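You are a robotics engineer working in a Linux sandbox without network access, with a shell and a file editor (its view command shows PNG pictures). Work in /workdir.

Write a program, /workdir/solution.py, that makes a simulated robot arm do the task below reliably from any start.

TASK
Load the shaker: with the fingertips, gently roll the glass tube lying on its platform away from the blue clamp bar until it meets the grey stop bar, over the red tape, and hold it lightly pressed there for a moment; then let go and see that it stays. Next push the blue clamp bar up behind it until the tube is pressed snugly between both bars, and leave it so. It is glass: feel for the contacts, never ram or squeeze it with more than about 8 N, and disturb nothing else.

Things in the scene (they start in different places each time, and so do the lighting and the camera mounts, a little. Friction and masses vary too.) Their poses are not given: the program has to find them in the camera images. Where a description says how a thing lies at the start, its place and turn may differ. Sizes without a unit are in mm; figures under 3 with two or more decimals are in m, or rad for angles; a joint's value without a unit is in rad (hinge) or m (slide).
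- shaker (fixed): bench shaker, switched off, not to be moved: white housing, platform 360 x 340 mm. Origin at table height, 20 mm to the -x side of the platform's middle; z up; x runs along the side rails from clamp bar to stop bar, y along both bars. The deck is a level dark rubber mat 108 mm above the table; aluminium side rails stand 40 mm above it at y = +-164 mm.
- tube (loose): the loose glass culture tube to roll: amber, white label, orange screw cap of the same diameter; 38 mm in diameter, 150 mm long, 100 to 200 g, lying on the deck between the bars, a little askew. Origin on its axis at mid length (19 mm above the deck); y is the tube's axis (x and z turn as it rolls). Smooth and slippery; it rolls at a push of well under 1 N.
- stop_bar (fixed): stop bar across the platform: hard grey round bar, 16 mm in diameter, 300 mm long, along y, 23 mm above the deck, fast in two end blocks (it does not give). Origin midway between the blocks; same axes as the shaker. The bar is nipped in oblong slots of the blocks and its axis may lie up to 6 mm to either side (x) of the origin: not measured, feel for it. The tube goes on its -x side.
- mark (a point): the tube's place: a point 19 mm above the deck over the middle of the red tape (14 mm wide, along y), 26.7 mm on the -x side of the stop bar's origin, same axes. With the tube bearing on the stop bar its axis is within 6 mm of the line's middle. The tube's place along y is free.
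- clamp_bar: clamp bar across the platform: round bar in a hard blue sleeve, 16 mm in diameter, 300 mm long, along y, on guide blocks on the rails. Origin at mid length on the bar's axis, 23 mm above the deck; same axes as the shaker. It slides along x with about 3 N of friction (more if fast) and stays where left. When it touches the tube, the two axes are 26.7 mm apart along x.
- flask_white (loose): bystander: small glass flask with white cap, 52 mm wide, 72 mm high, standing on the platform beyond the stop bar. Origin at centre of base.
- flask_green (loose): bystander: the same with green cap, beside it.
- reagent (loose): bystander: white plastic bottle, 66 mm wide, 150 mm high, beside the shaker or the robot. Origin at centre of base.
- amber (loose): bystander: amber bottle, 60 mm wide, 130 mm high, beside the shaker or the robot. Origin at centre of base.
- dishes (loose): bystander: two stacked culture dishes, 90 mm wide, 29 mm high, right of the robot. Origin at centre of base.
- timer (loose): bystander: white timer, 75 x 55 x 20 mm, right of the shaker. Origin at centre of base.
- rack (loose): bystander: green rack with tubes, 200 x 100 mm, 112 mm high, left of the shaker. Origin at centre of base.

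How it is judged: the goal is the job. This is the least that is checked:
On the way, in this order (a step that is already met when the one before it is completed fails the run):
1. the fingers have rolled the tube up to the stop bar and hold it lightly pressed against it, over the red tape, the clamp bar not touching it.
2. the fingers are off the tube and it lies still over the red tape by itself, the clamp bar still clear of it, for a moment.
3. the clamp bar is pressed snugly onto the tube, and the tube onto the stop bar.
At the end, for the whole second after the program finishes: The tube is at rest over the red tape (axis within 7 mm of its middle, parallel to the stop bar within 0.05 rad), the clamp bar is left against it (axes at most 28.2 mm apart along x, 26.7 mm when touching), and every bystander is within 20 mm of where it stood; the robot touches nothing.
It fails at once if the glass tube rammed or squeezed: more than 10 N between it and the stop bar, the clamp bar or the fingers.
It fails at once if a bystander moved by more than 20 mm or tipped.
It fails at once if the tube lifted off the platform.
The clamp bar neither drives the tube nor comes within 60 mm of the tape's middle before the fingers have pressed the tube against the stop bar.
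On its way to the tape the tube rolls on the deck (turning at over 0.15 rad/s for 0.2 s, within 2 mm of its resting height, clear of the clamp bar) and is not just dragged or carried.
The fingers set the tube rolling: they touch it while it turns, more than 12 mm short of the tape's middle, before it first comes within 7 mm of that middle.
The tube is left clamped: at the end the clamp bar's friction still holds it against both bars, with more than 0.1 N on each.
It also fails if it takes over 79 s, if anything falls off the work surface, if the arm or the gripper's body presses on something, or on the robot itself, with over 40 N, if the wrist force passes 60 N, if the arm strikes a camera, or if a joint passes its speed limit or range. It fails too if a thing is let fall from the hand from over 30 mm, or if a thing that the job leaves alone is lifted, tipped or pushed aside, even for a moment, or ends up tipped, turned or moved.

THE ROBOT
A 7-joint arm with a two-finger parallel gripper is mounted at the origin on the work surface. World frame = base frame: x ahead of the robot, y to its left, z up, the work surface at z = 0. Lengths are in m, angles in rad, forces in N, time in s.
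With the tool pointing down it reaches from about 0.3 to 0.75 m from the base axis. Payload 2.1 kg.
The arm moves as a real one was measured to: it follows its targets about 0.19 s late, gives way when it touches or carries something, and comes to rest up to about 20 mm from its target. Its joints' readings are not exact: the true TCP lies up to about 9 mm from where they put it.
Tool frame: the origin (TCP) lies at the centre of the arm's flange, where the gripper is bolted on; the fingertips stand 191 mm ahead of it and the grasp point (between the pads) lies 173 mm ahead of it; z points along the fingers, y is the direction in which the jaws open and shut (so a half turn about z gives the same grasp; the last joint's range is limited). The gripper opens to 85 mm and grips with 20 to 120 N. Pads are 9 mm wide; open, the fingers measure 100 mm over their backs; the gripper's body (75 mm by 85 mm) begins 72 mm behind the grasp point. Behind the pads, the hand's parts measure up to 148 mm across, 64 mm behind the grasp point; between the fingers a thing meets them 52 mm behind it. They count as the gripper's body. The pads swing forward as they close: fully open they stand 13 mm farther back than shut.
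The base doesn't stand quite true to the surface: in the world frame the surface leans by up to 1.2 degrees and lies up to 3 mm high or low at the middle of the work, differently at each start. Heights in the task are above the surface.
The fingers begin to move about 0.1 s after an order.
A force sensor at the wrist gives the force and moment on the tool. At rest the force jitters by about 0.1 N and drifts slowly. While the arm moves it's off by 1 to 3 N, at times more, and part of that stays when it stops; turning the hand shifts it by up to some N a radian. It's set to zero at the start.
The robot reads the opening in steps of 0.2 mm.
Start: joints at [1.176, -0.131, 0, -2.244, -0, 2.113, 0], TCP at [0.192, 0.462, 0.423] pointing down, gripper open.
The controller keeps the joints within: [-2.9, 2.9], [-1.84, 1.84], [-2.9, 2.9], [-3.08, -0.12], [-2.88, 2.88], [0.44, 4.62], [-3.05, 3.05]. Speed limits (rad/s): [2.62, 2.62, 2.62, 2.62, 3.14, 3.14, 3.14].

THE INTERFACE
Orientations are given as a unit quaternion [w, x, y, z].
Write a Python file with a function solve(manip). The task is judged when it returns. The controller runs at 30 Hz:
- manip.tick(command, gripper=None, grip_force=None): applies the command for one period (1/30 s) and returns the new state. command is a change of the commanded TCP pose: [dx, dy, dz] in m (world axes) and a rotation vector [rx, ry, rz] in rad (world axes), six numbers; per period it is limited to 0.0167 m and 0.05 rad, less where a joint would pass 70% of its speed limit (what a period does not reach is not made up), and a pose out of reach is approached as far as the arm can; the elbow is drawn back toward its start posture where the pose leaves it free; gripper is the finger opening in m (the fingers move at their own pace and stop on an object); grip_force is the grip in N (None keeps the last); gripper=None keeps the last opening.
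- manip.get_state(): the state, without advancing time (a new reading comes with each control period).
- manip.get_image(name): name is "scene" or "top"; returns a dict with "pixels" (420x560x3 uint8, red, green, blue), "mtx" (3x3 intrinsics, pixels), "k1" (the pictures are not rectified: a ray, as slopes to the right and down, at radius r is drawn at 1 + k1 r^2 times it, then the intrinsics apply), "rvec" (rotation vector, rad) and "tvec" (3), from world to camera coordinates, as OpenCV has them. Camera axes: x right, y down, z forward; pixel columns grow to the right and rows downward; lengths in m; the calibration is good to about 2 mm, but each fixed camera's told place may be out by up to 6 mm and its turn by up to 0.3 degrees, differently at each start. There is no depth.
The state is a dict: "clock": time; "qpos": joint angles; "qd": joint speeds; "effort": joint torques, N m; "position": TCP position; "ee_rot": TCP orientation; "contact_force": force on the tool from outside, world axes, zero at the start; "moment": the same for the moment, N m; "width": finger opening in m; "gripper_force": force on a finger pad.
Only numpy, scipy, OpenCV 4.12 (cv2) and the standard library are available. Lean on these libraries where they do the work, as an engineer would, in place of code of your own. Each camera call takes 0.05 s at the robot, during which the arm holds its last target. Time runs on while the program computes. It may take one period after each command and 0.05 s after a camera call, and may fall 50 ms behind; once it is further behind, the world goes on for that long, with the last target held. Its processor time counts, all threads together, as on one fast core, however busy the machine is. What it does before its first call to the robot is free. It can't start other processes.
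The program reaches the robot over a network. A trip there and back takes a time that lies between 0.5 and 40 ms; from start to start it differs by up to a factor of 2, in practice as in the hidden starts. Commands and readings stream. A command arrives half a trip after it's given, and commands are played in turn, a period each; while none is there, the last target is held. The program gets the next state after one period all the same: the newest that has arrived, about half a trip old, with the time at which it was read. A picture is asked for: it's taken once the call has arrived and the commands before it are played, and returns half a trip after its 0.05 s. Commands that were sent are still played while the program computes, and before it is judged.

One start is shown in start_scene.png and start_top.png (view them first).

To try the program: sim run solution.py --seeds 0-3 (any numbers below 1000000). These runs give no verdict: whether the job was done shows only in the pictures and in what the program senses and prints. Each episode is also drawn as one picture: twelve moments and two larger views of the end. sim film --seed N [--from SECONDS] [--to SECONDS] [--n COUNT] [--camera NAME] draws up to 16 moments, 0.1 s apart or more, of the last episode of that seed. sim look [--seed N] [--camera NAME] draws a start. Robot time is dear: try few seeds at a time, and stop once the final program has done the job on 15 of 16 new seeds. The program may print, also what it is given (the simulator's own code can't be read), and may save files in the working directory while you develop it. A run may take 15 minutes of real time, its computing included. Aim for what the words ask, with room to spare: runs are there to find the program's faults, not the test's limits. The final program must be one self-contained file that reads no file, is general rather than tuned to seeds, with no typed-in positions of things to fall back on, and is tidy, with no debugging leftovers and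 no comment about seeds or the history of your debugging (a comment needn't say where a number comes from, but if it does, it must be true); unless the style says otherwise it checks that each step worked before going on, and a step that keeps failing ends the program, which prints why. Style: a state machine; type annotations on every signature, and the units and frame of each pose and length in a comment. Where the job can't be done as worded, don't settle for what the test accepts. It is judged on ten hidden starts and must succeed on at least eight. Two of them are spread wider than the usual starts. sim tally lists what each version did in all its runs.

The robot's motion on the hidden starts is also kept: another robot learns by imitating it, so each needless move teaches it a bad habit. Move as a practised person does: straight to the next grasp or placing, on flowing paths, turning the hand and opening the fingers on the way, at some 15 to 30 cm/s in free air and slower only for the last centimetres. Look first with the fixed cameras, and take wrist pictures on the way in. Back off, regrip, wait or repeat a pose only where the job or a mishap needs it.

View /workdir/start_scene.png

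View /workdir/start_top.png

```bash
cd /workdir; ls -la; sim --help; sim run --help; sim look --help; sim film --help; python3 -V; nproc
```

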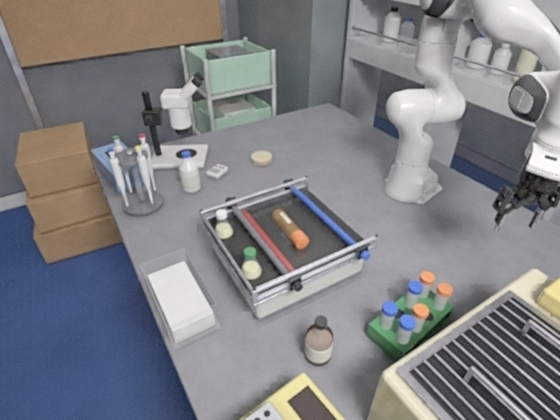

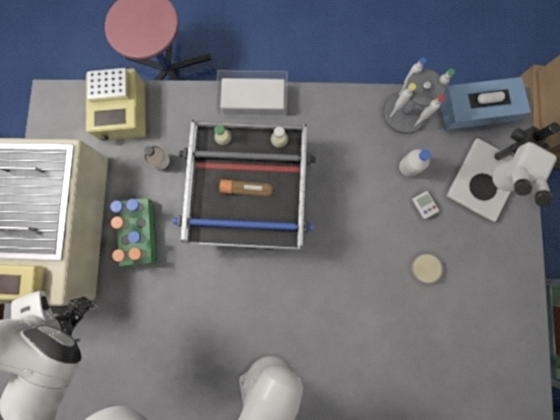

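```text
total 632
drwxr-xr-x  3 agent agent   4096 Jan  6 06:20 .
drwxr-xr-x 23 root  root    4096 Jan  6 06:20 ..
drwxr-xr-x  2 agent agent   4096 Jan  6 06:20 pics
-rw-r--r--  1 agent agent 343925 Jan  1  1970 start_scene.png
-rw-r--r--  1 agent agent 290149 Jan  1  1970 start_top.png
usage: sim [-h] {run,look,film,tally} ...

positional arguments:
  {run,look,film,tally}

options:
  -h, --help            show this help message and exit
usage: sim run [-h] [--seeds SEEDS] [--film] program

positional arguments:
  program

options:
  -h, --help     show this help message and exit
  --seeds SEEDS
  --film
usage: sim look [-h] [--seed SEED] [--camera CAMERA]

options:
  -h, --help       show this help message and exit
  --seed SEED
  --camera CAMERA
usage: sim film [-h] [--seed SEED] [--from START] [--to STOP] [--n N]
                [--camera CAMERA]

options:
  -h, --help       show this help message and exit
  --seed SEED
  --from START
  --to STOP
  --n N
  --camera CAMERA
Python 3.13.15
4
```

```bash
cd /workdir; for s in 0 1 2 3; do sim look --seed $s; done; ls -la pics; sim tally; python3 -c "
import cv2
for n,(x0,y0,x1,y1) in dict(top=(160,100,330,270),scene=(190,160,390,330)).items():
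    im=cv2.imread(f'start_{n}.png')[y0:y1,x0:x1]
    cv2.imwrite(f'/tmp/z_{n}.png',cv2.resize(im,None,fx=6,fy=6,interpolation=cv2.INTER_CUBIC))
"
```

View /tmp/z_top.png

View /tmp/z_scene.png

```text
picture: /workdir/pics/look_1.png
picture: /workdir/pics/look_2.png
picture: /workdir/pics/look_3.png
picture: /workdir/pics/look_4.png
total 1360
drwxr-xr-x 2 agent agent   4096 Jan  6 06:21 .
drwxr-xr-x 3 agent agent   4096 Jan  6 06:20 ..
-rw-r--r-- 1 agent agent 338645 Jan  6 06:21 look_1.png
-rw-r--r-- 1 agent agent 352451 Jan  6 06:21 look_2.png
-rw-r--r-- 1 agent agent 340870 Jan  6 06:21 look_3.png
-rw-r--r-- 1 agent agent 343219 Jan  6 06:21 look_4.png
no runs yet
```

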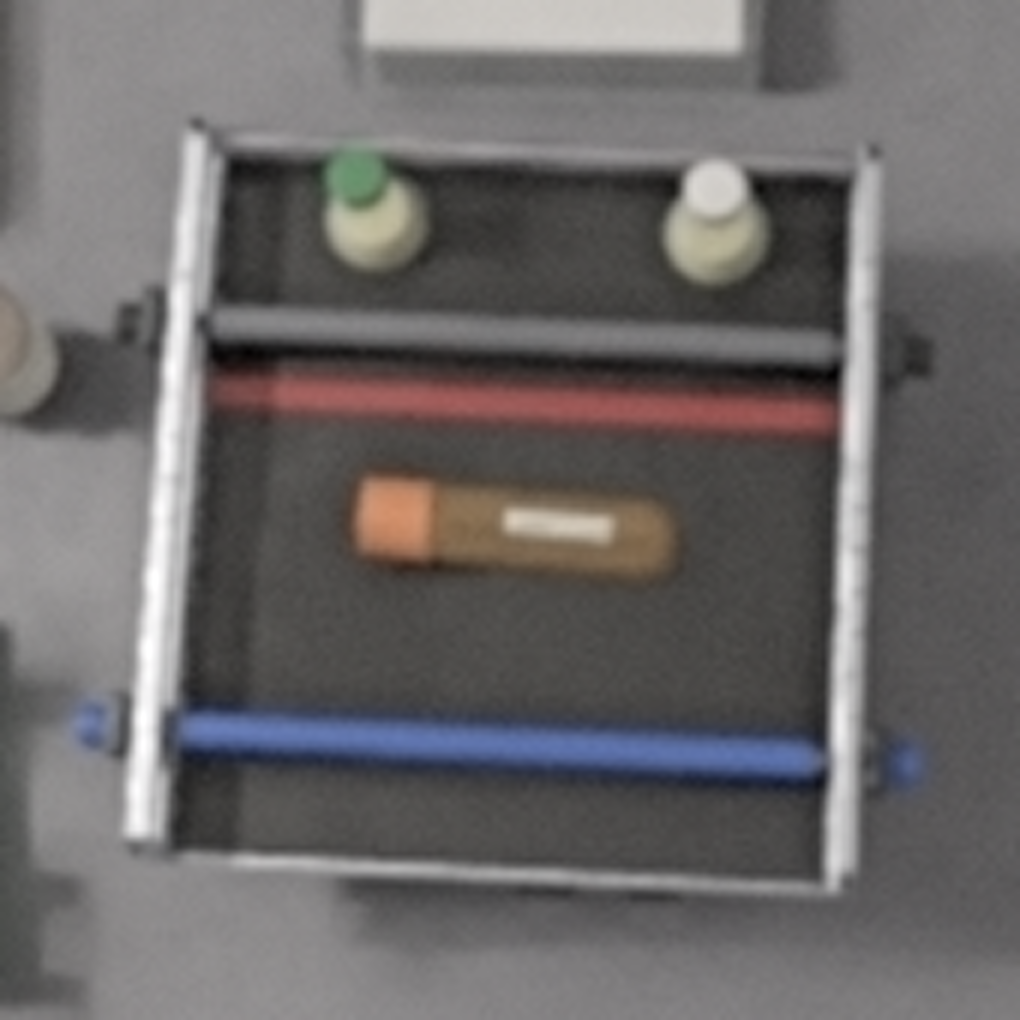

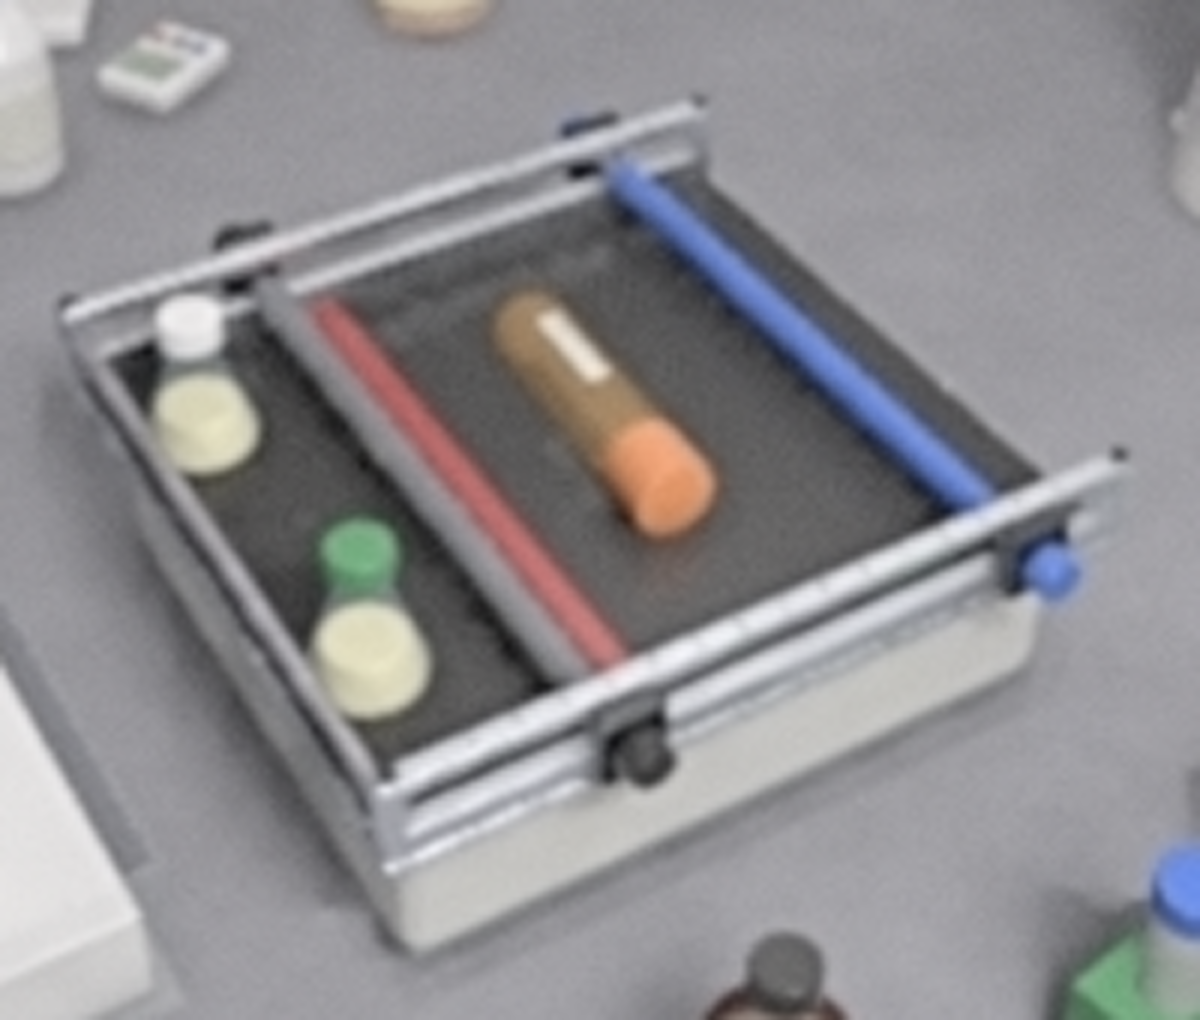

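```bash
cd /workdir; mkdir -p data; cat > grab.py <<'E'
import numpy as np, pickle, glob
def solve(manip):
    d={n:manip.get_image(n) for n in ("top","scene")}
    d['state']=manip.get_state()
    k=len(glob.glob('/workdir/data/g*.pkl'))
    import hashlib
    h=hashlib.md5(d['top']['pixels'].tobytes()).hexdigest()[:6]
    pickle.dump(d,open(f'data/g_{h}.pkl','wb'))
    print(h)
    for n in ("top","scene"): print({k:v for k,v in d[n].items() if k!='pixels'})
    print(d['state'])
E
time sim run grab.py --seeds 0-7; ls data pics
```

```text
seed 0: ran (1.42 s)
  peaks (forces smoothed over 0.04 s; joint_speed as a share of its limit): {'wrist_N': 0.03, 'joint_speed': 0.0}
  printed:
    07084c
    {'mtx': array([[390.97183865,   0.        , 274.01241697],
           [  0.        , 390.97183865, 205.77820645],
           [  0.        ,   0.        ,   1.        ]]), 'k1': -0.03422214598905567, 'rvec': array([ 2.13515812, -2.15226598,  0.14319207]), 'tvec': array([-0.02114912,  0.52325499,  1.17163563])}
    {'mtx': array([[373.25433644,   0.        , 285.95718864],
           [  0.        , 373.25433644, 206.88248936],
           [  0.        ,   0.        ,   1.        ]]), 'k1': -0.03249666602884461, 'rvec': array([ 0.71219864,  2.52819569, -1.20676484]), 'tvec': array([ 0.42635373, -0.08066566,  1.41066635])}
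    {'clock': 0.1167, 'qpos': array([ 1.17600382e+00, -1.28424188e-01, -1.03861240e-05, -2.24488076e+00,
           -4.05770173e-05,  2.11266232e+00,  2.74334990e-05]), 'qd': array([-5.42326204e-04,  5.92563263e-04, -2.29903547e-04, -2.22856407e-04,
            3.79658834e-05, -6.53325364e-04, -4.32816785e-04]), 'effort': array([-1.25660958e-01, -2.71917698e+01, -2.56556215e-01,  2.34244247e+01,
            6.76151351e-01,  2.48407110e+00, -2.11768726e-02]), 'position': array([0.19231367, 0.46153244, 0.42083494]), 'ee_rot': array([ 0.00106624,  0.83205382,  0.55469166, -0.00156923]), 'contact_force': array([ 0.11508188, -0.00960983, -0.06690572]), 'moment': array([ 4.52351139e-05, -7.86170250e-03, -8.28950112e-03]), 'gripper_force': 0.0, 'width': 0.085466}
seed 1: ran (1.42 s)
  peaks (forces smoothed over 0.04 s; joint_speed as a share of its limit): {'wrist_N': 0.03, 'joint_speed': 0.0}
  printed:
    6f1310
    {'mtx': array([[390.97183865,   0.        , 274.01241697],
           [  0.        , 390.97183865, 205.77820645],
           [  0.        ,   0.        ,   1.        ]]), 'k1': -0.03422214598905567, 'rvec': array([ 2.12938472, -2.17278588,  0.14414718]), 'tvec': array([5.92913663e-04, 5.20216703e-01, 1.19564513e+00])}
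    {'mtx': array([[373.25433644,   0.        , 285.95718864],
           [  0.        , 373.25433644, 206.88248936],
           [  0.        ,   0.        ,   1.        ]]), 'k1': -0.03249666602884461, 'rvec': array([ 0.72531636,  2.49104844, -1.22949043]), 'tvec': array([ 0.41942527, -0.09064279,  1.38393664])}
    {'clock': 0.1167, 'qpos': array([ 1.17593970e+00, -1.28338155e-01,  5.01312987e-05, -2.24484367e+00,
           -5.77694758e-05,  2.11265930e+00, -1.80663310e-05]), 'qd': array([ 0.000466  ,  0.00096445,  0.00048904, -0.00034927, -0.00018098,
           -0.0001789 , -0.00029227]), 'effort': array([-4.04897621e-01, -2.67150152e+01, -5.75442577e-01,  2.35623938e+01,
            6.77976147e-01,  2.52393563e+00, -2.41381695e-02]), 'position': array([0.19232183, 0.46154636, 0.42080866]), 'ee_rot': array([ 0.00108996,  0.83203984,  0.55471255, -0.00158465]), 'contact_force': array([ 0.1493926 ,  0.01336656, -0.04296535]), 'moment': array([-0.00021428, -0.00533827, -0.00063793]), 'gripper_force': 0.0, 'width': 0.085466}
seed 2: ran (1.42 s)
  peaks (forces smoothed over 0.04 s; joint_speed as a share of its limit): {'wrist_N': 0.03, 'joint_speed': 0.0}
  printed:
    4ccfa6
    {'mtx': array([[390.97183865,   0.        , 274.01241697],
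           [  0.        , 390.97183865, 205.77820645],
           [  0.        ,   0.        ,   1.        ]]), 'k1': -0.03422214598905567, 'rvec': array([ 2.16538256, -2.132275  ,  0.17473909]), 'tvec': array([-0.03279826,  0.52481747,  1.19101939])}
    {'mtx': array([[373.25433644,   0.        , 285.95718864],
           [  0.        , 373.25433644, 206.88248936],
           [  0.        ,   0.        ,   1.        ]]), 'k1': -0.03249666602884461, 'rvec': array([ 0.75045752,  2.52467884, -1.23519502]), 'tvec': array([ 0.44685199, -0.09842815,  1.40907183])}
    {'clock': 0.1167, 'qpos': array([ 1.17594107e+00, -1.28401119e-01,  1.01688644e-05, -2.24494238e+00,
           -6.58370651e-05,  2.11268622e+00, -3.13665958e-05]), 'qd': array([ 1.83480862e-04, -1.52075612e-04, -1.92419446e-04, -4.18263486e-04,
           -1.00044671e-03, -1.68935070e-05, -5.73716542e-04]), 'effort': array([-5.33691660e-02, -2.72910860e+01, -1.74859040e-01,  2.33743675e+01,
            6.76821000e-01,  2.46427013e+00, -2.20376514e-02]), 'position': array([0.19233026, 0.46151474, 0.42079723]), 'ee_rot': array([ 0.00109311,  0.83204559,  0.5547039 , -0.00158785]), 'contact_force': array([-0.09535623, -0.00759958,  0.14586645]), 'moment': array([-0.00649105,  0.00573593, -0.00154344]), 'gripper_force': 0.0, 'width': 0.085466}
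seed 3: ran (1.42 s)
  peaks (forces smoothed over 0.04 s; joint_speed as a share of its limit): {'wrist_N': 0.04, 'joint_speed': 0.0}
  printed:
    082cfa
    {'mtx': array([[390.97183865,   0.        , 274.01241697],
           [  0.        , 390.97183865, 205.77820645],
           [  0.        ,   0.        ,   1.        ]]), 'k1': -0.03422214598905567, 'rvec': array([ 2.16822388, -2.11974729,  0.13109238]), 'tvec': array([-0.00974518,  0.50048216,  1.19605399])}
    {'mtx': array([[373.25433644,   0.        , 285.95718864],
           [  0.        , 373.25433644, 206.88248936],
           [  0.        ,   0.        ,   1.        ]]), 'k1': -0.03249666602884461, 'rvec': array([ 0.75261834,  2.53477989, -1.2288977 ]), 'tvec': array([ 0.44614628, -0.10060234,  1.39527639])}
    {'clock': 0.1167, 'qpos': array([ 1.17605558e+00, -1.28422244e-01, -1.57055565e-05, -2.24489432e+00,
           -2.45074883e-05,  2.11270565e+00, -1.65788014e-05]), 'qd': array([-2.79999531e-04,  7.81726245e-05, -7.72403871e-04,  2.00841600e-04,
            5.51681239e-04, -7.49037107e-04,  2.34897178e-04]), 'effort': array([ 4.27680033e-01, -2.72530562e+01,  3.55207867e-01,  2.33970047e+01,
            6.89327620e-01,  2.46208364e+00, -1.96789351e-02]), 'position': array([0.19229221, 0.46154314, 0.42083154]), 'ee_rot': array([ 0.00105252,  0.83203105,  0.55472586, -0.00156166]), 'contact_force': array([-0.18749997, -0.03487436, -0.0313176 ]), 'moment': array([ 0.00250869, -0.00124442, -0.00745588]), 'gripper_force': 0.0, 'width': 0.085466}
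seed 4: ran (1.42 s)
  peaks (forces smoothed over 0.04 s; joint_speed as a share of its limit): {'wrist_N': 0.05, 'joint_speed': 0.0}
  printed:
    717114
    {'mtx': array([[390.97183865,   0.        , 274.01241697],
           [  0.        , 390.97183865, 205.77820645],
           [  0.        ,   0.        ,   1.        ]]), 'k1': -0.03422214598905567, 'rvec': array([ 2.1543926 , -2.13080425,  0.13996362]), 'tvec': array([-0.01028449,  0.52427693,  1.19857738])}
    {'mtx': array([[373.25433644,   0.        , 285.95718864],
           [  0.        , 373.25433644, 206.88248936],
           [  0.        ,   0.        ,   1.        ]]), 'k1': -0.03249666602884461, 'rvec': array([ 0.74934649,  2.47959069, -1.25300557]), 'tvec': array([ 0.40556712, -0.08033283,  1.43220363])}
    {'clock': 0.125, 'qpos': array([ 1.17600803e+00, -1.28285985e-01, -2.21139808e-05, -2.24483361e+00,
           -2.73462604e-05,  2.11267526e+00, -5.37645910e-05]), 'qd': array([-0.00069089,  0.00018928, -0.00105537,  0.00016087, -0.00058238,
           -0.00017839, -0.00030592]), 'effort': array([-2.60434957e-01, -2.67091816e+01, -4.15145404e-01,  2.35690842e+01,
            6.80649625e-01,  2.51832133e+00, -1.56046590e-02]), 'position': array([0.19232614, 0.46155396, 0.42078859]), 'ee_rot': array([ 0.0010825 ,  0.8320352 ,  0.55471946, -0.00160534]), 'contact_force': array([0.14292855, 0.13567017, 0.06937762]), 'moment': array([ 0.00557038,  0.00571522, -0.00842463]), 'gripper_force': 0.0, 'width': 0.085466}
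seed 5: ran (1.42 s)
  peaks (forces smoothed over 0.04 s; joint_speed as a share of its limit): {'wrist_N': 0.04, 'joint_speed': 0.0}
  printed:
    65640b
    {'mtx': array([[390.97183865,   0.        , 274.01241697],
           [  0.        , 390.97183865, 205.77820645],
           [  0.        ,   0.        ,   1.        ]]), 'k1': -0.03422214598905567, 'rvec': array([ 2.13311363, -2.16779691,  0.14908736]), 'tvec': array([-0.0144268 ,  0.51183084,  1.1834526 ])}
    {'mtx': array([[373.25433644,   0.        , 285.95718864],
           [  0.        , 373.25433644, 206.88248936],
           [  0.        ,   0.        ,   1.        ]]), 'k1': -0.03249666602884461, 'rvec': array([ 0.6679181 ,  2.5312128 , -1.21656323]), 'tvec': array([ 0.45872056, -0.05820436,  1.38946095])}
    {'clock': 0.125, 'qpos': array([ 1.17594391e+00, -1.28460595e-01, -5.63911181e-05, -2.24485753e+00,
           -5.33221869e-05,  2.11262751e+00,  7.95254952e-06]), 'qd': array([ 6.84373277e-05,  2.88021489e-04,  6.89635823e-04,  7.45370465e-05,
           -3.39163594e-04, -4.30053921e-04, -1.42502840e-04]), 'effort': array([-1.82084009e-01, -2.73281414e+01, -3.19526044e-01,  2.33804072e+01,
            6.75396939e-01,  2.47059299e+00, -2.01363357e-02]), 'position': array([0.19236285, 0.46151038, 0.42086075]), 'ee_rot': array([ 0.00106134,  0.83207588,  0.55465862, -0.00155758]), 'contact_force': array([-0.07137095, -0.07624652,  0.12523271]), 'moment': array([-9.85126112e-04,  9.08718180e-04, -6.11477016e-05]), 'gripper_force': 0.0, 'width': 0.085466}
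seed 6: ran (1.42 s)
  peaks (forces smoothed over 0.04 s; joint_speed as a share of its limit): {'wrist_N': 0.03, 'joint_speed': 0.0}
  printed:
    68a6f2
    {'mtx': array([[390.97183865,   0.        , 274.01241697],
           [  0.        , 390.97183865, 205.77820645],
           [  0.        ,   0.        ,   1.        ]]), 'k1': -0.03422214598905567, 'rvec': array([ 2.17684604, -2.14945647,  0.1199473 ]), 'tvec': array([-0.03358268,  0.52574041,  1.19852814])}
    {'mtx': array([[373.25433644,   0.        , 285.95718864],
           [  0.        , 373.25433644, 206.88248936],
           [  0.        ,   0.        ,   1.        ]]), 'k1': -0.03249666602884461, 'rvec': array([ 0.71850592,  2.51206496, -1.22053745]), 'tvec': array([ 0.42794935, -0.08361202,  1.40758201])}
    {'clock': 0.1167, 'qpos': array([ 1.17601937e+00, -1.28338314e-01, -2.29610674e-05, -2.24486866e+00,
           -5.96300639e-06,  2.11265870e+00, -1.01156055e-05]), 'qd': array([ 2.05025165e-04,  4.82489843e-05, -8.22806366e-04, -1.59231955e-04,
           -4.64523640e-04,  3.03160700e-04,  2.63048444e-04]), 'effort': array([-3.96976087e-01, -2.68509457e+01, -5.58848115e-01,  2.35259361e+01,
            6.77106929e-01,  2.50567725e+00, -2.19104822e-02]), 'position': array([0.19231475, 0.46154283, 0.42079723]), 'ee_rot': array([ 0.00107469,  0.83204746,  0.55470107, -0.00161011]), 'contact_force': array([ 0.07466902, -0.00145909, -0.02378118]), 'moment': array([ 0.00612002,  0.00269296, -0.0075371 ]), 'gripper_force': 0.0, 'width': 0.085466}
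seed 7: ran (1.42 s)
  peaks (forces smoothed over 0.04 s; joint_speed as a share of its limit): {'wrist_N': 0.03, 'joint_speed': 0.0}
  printed:
    e0c4b1
    {'mtx': array([[390.97183865,   0.        , 274.01241697],
           [  0.        , 390.97183865, 205.77820645],
           [  0.        ,   0.        ,   1.        ]]), 'k1': -0.03422214598905567, 'rvec': array([ 2.15025718, -2.09198974,  0.14252893]), 'tvec': array([-0.01474855,  0.51693523,  1.16738996])}
    {'mtx': array([[373.25433644,   0.        , 285.95718864],
           [  0.        , 373.25433644, 206.88248936],
           [  0.        ,   0.        ,   1.        ]]), 'k1': -0.03249666602884461, 'rvec': array([ 0.74468554,  2.52770965, -1.24122674]), 'tvec': array([ 0.44340238, -0.08632413,  1.36620754])}
    {'clock': 0.125, 'qpos': array([ 1.17597404e+00, -1.28445367e-01,  4.08578124e-05, -2.24486797e+00,
            2.92040040e-05,  2.11266323e+00,  2.54729217e-05]), 'qd': array([ 0.00016369,  0.00068568, -0.00059439,  0.00032213, -0.0002158 ,
            0.00056115, -0.00013899]), 'effort': array([ 6.55992874e-02, -2.74054635e+01, -3.86522570e-02,  2.33546933e+01,
            6.78691685e-01,  2.45917648e+00, -2.02780700e-02]), 'position': array([0.19230093, 0.46153911, 0.42085147]), 'ee_rot': array([ 0.00103447,  0.83205749,  0.55468622, -0.00156946]), 'contact_force': array([ 0.03325325,  0.00556024, -0.07017114]), 'moment': array([-0.00241191, -0.00229179, -0.00035404]), 'gripper_force': 0.0, 'width': 0.085466}
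8 run
data:
g_07084c.pkl
g_082cfa.pkl
g_4ccfa6.pkl
g_65640b.pkl
g_68a6f2.pkl
g_6f1310.pkl
g_717114.pkl
g_e0c4b1.pkl

pics:
look_1.png
look_2.png
look_3.png
look_4.png

real	0m32.531s
user	0m0.035s
sys	0m0.014s
```

```bash
cd /workdir; i=0; for h in 07084c 6f1310 4ccfa6 082cfa 717114 65640b 68a6f2 e0c4b1; do mv data/g_$h.pkl data/s$i.pkl; i=$((i+1)); done
cat > /tmp/m.py <<'E'
import cv2,pickle,numpy as np
for n in ('top','scene'):
    ims=[pickle.load(open(f'data/s{i}.pkl','rb'))[n]['pixels'][...,::-1] for i in range(8)]
    ims=[cv2.resize(im[60:340,130:410] if n=='top' else im[110:390,150:430],None,fx=1.7,fy=1.7,interpolation=cv2.INTER_CUBIC) for im in ims]
    cv2.imwrite(f'/tmp/m_{n}.png',np.vstack([np.hstack(ims[:4]),np.hstack(ims[4:])]))
E
python3 /tmp/m.py
```

View /tmp/m_top.png

View /tmp/m_scene.png

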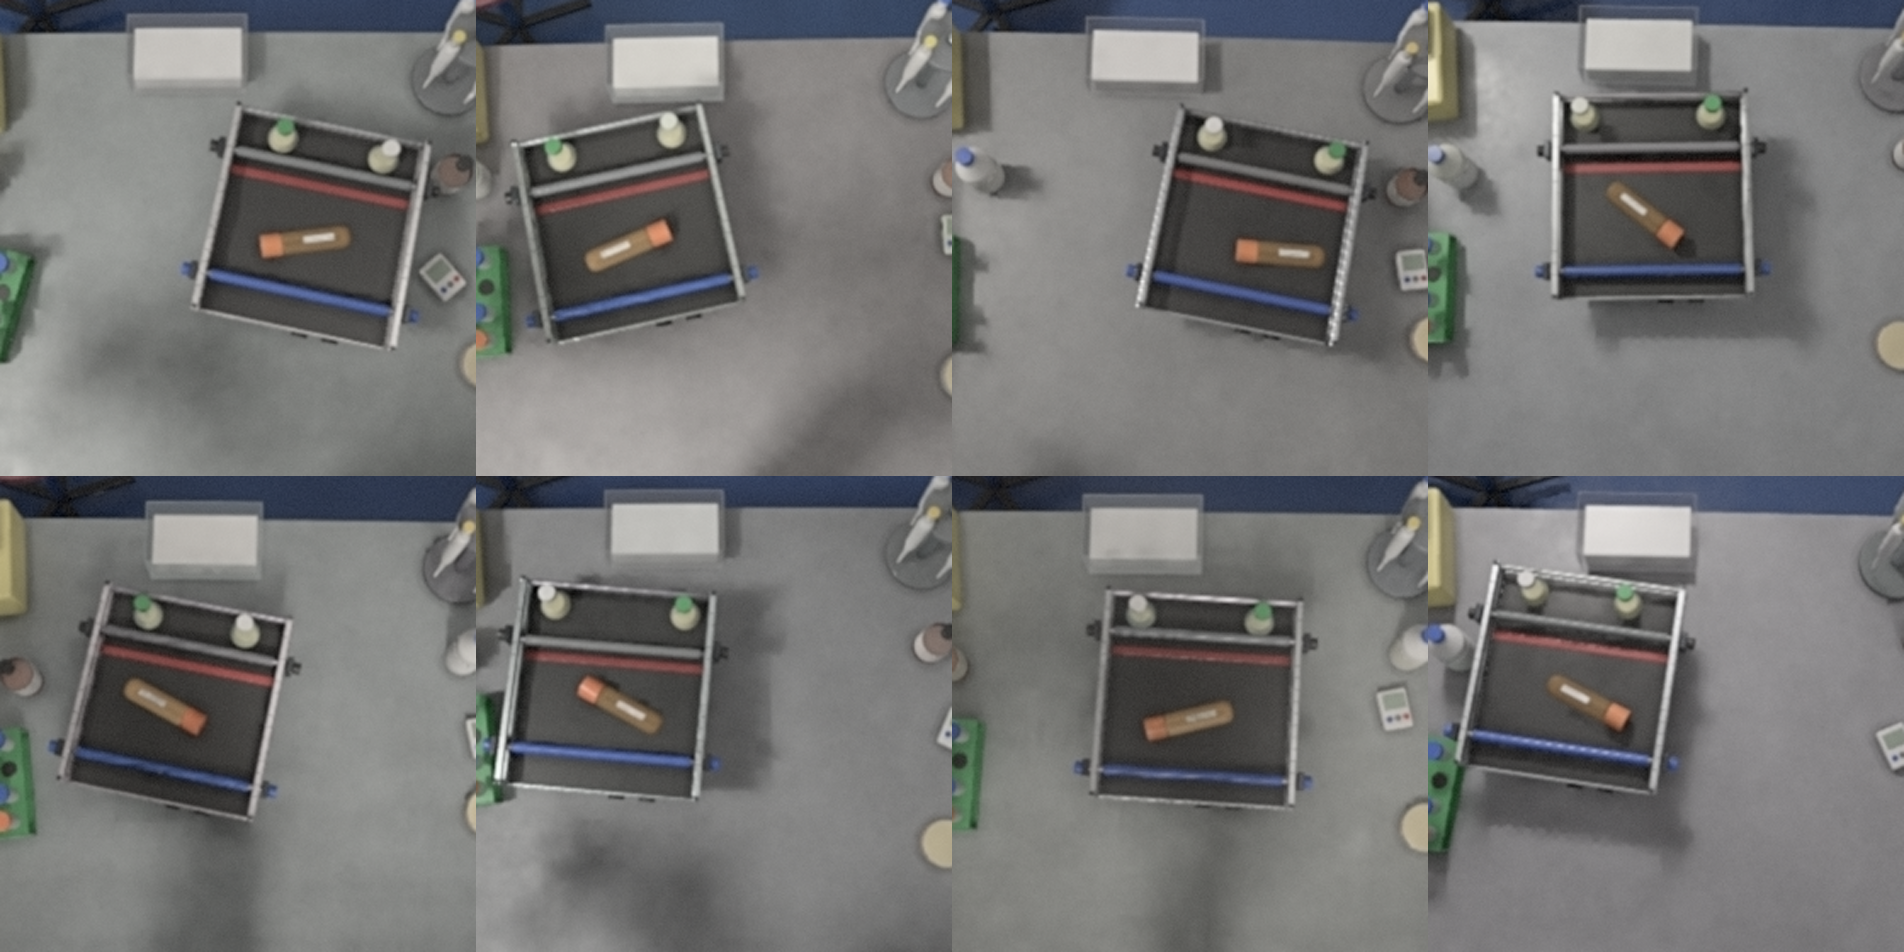

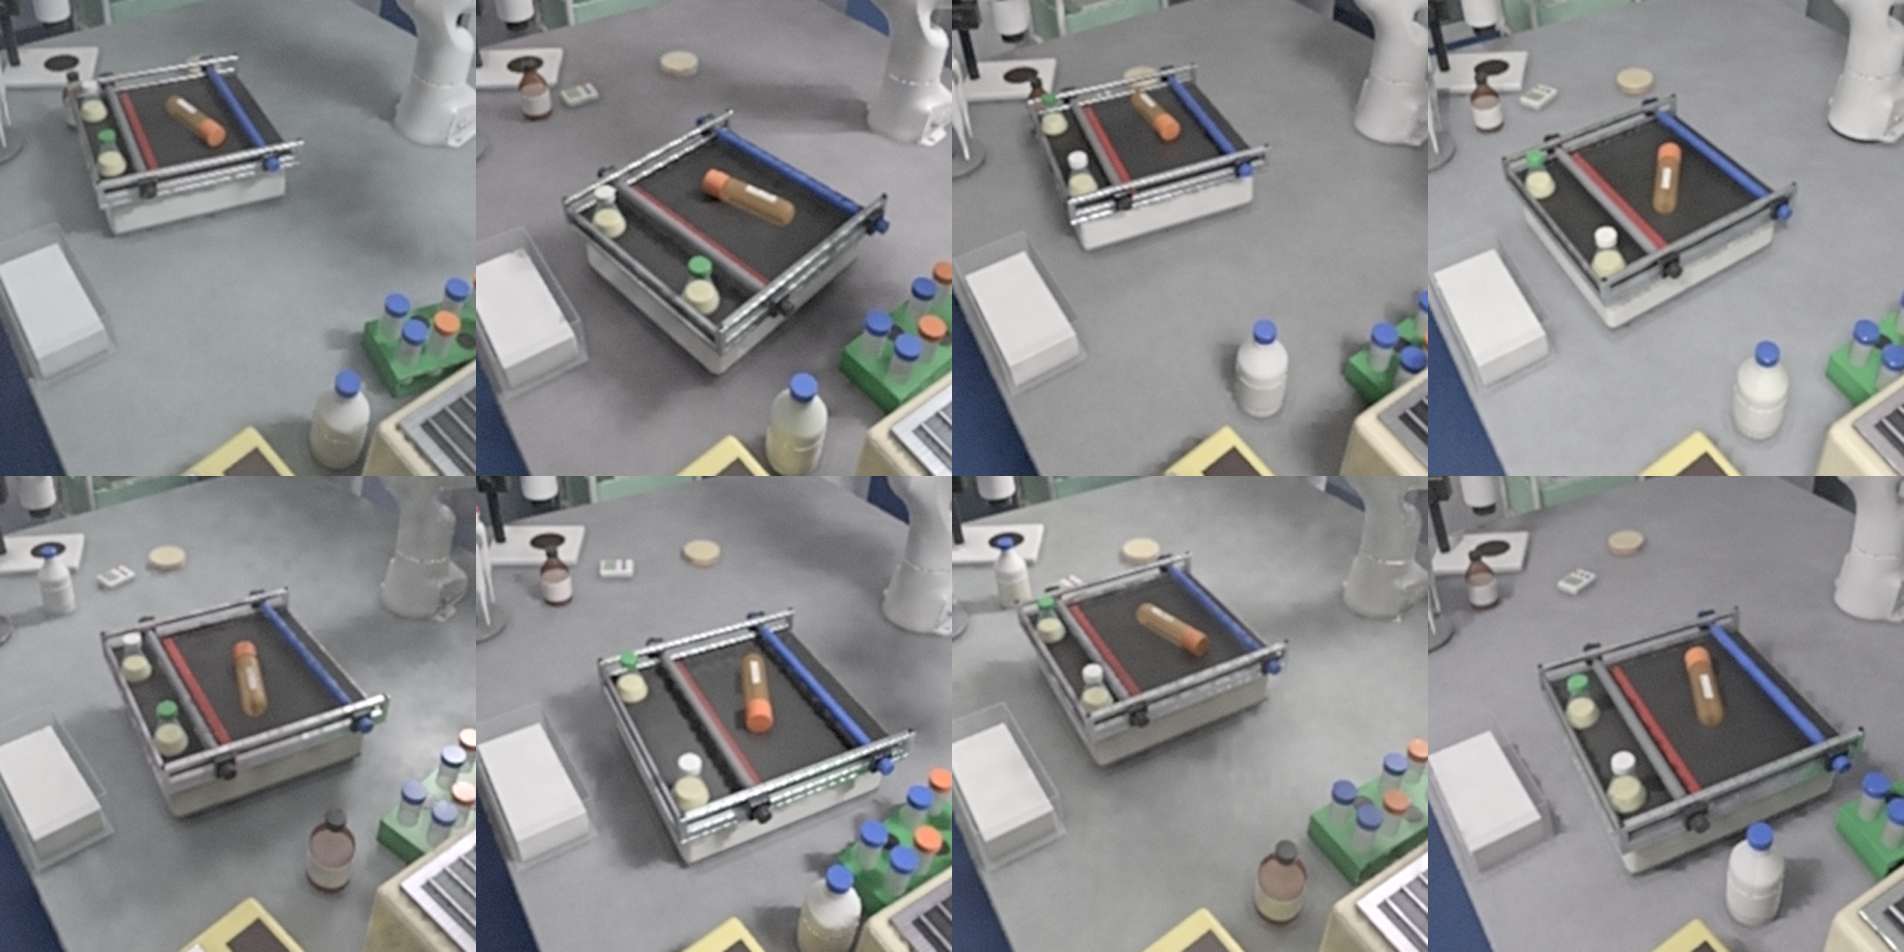

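```bash
cd /workdir; cat > /tmp/c.py <<'E'
import cv2,pickle,numpy as np
rows=[]
for n in ('top','scene'):
  for i in (0,5,6,7):
    d=pickle.load(open(f'data/s{i}.pkl','rb'))[n]
    R=cv2.Rodrigues(d['rvec'])[0]; print(n,-R.T@d['tvec'])
    im=cv2.GaussianBlur(d['pixels'].astype(np.float32),(0,0),0.7)
    r,g,b=im[...,0],im[...,1],im[...,2]; s=r+g+b+30
    f=np.dstack([(b-np.maximum(r,g))/s, (np.minimum(r,g)-b)/s*2*(r>g*1.12), (r-g-1.0*np.abs(g-b))/s])
    rows.append(np.clip(f*255*5,0,255).astype(np.uint8))
cv2.imwrite('/tmp/f.png',np.vstack([np.hstack(rows[:4]),np.hstack(rows[4:])]))
im=pickle.load(open('data/s6.pkl','rb'))['top']['pixels']
print(im[150:250:1,255].tolist())
E
python3 /tmp/c.py
```

View /tmp/f.png

```text
top [ 0.35192487 -0.03508283  1.23364954]
top [ 0.34440561 -0.02029239  1.24246207]
top [ 0.3888997  -0.02927257  1.24976023]
top [ 0.31920867 -0.04027705  1.23560611]
scene [0.98005566 0.7459737  0.8131901 ]
scene [0.98639273 0.72913068 0.79988241]
scene [0.9927538  0.74641726 0.7929186 ]
scene [0.9667713  0.72525127 0.78098938]
[[87, 87, 86], [105, 105, 105], [112, 112, 111], [110, 110, 109], [99, 98, 97], [72, 72, 70], [49, 48, 46], [40, 39, 37], [46, 42, 41], [50, 42, 40], [54, 40, 38], [70, 47, 45], [89, 59, 57], [103, 68, 66], [102, 67, 65], [104, 72, 70], [91, 67, 65], [74, 58, 56], [62, 52, 50], [58, 53, 51], [58, 55, 53], [60, 58, 56], [58, 57, 55], [54, 53, 51], [57, 55, 53], [53, 52, 50], [53, 51, 49], [54, 53, 51], [56, 55, 53], [52, 50, 48], [55, 54, 52], [53, 52, 50], [59, 58, 56], [53, 51, 49], [54, 52, 51], [54, 52, 51], [55, 53, 51], [59, 58, 56], [55, 53, 51], [56, 54, 52], [59, 57, 55], [55, 53, 51], [56, 55, 53], [53, 51, 49], [52, 50, 48], [56, 54, 52], [55, 53, 50], [57, 52, 48], [51, 44, 38], [61, 50, 41], [81, 64, 50], [101, 78, 61], [114, 86, 65], [122, 90, 66], [129, 95, 70], [133, 97, 72], [136, 99, 74], [139, 102, 77], [146, 108, 84], [146, 108, 84], [145, 108, 84], [138, 102, 80], [124, 92, 73], [104, 78, 63], [69, 50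, 39], [57, 44, 37], [56, 49, 44], [55, 50, 47], [58, 55, 53], [56, 53, 51], [56, 54, 52], [58, 56, 54], [59, 57, 56], [62, 60, 59], [57, 55, 53], [57, 55, 54], [58, 56, 55], [50, 48, 48], [49, 47, 48], [49, 49, 52], [51, 52, 60], [48, 50, 64], [55, 59, 81], [67, 74, 101], [89, 96, 127], [114, 122, 153], [108, 115, 142], [79, 84, 106], [54, 58, 72], [52, 53, 61], [48, 48, 52], [53, 52, 53], [58, 57, 56], [62, 61, 60], [61, 60, 59], [67, 66, 64], [59, 58, 57], [63, 62, 60], [61, 60, 58], [91, 90, 88]]
```

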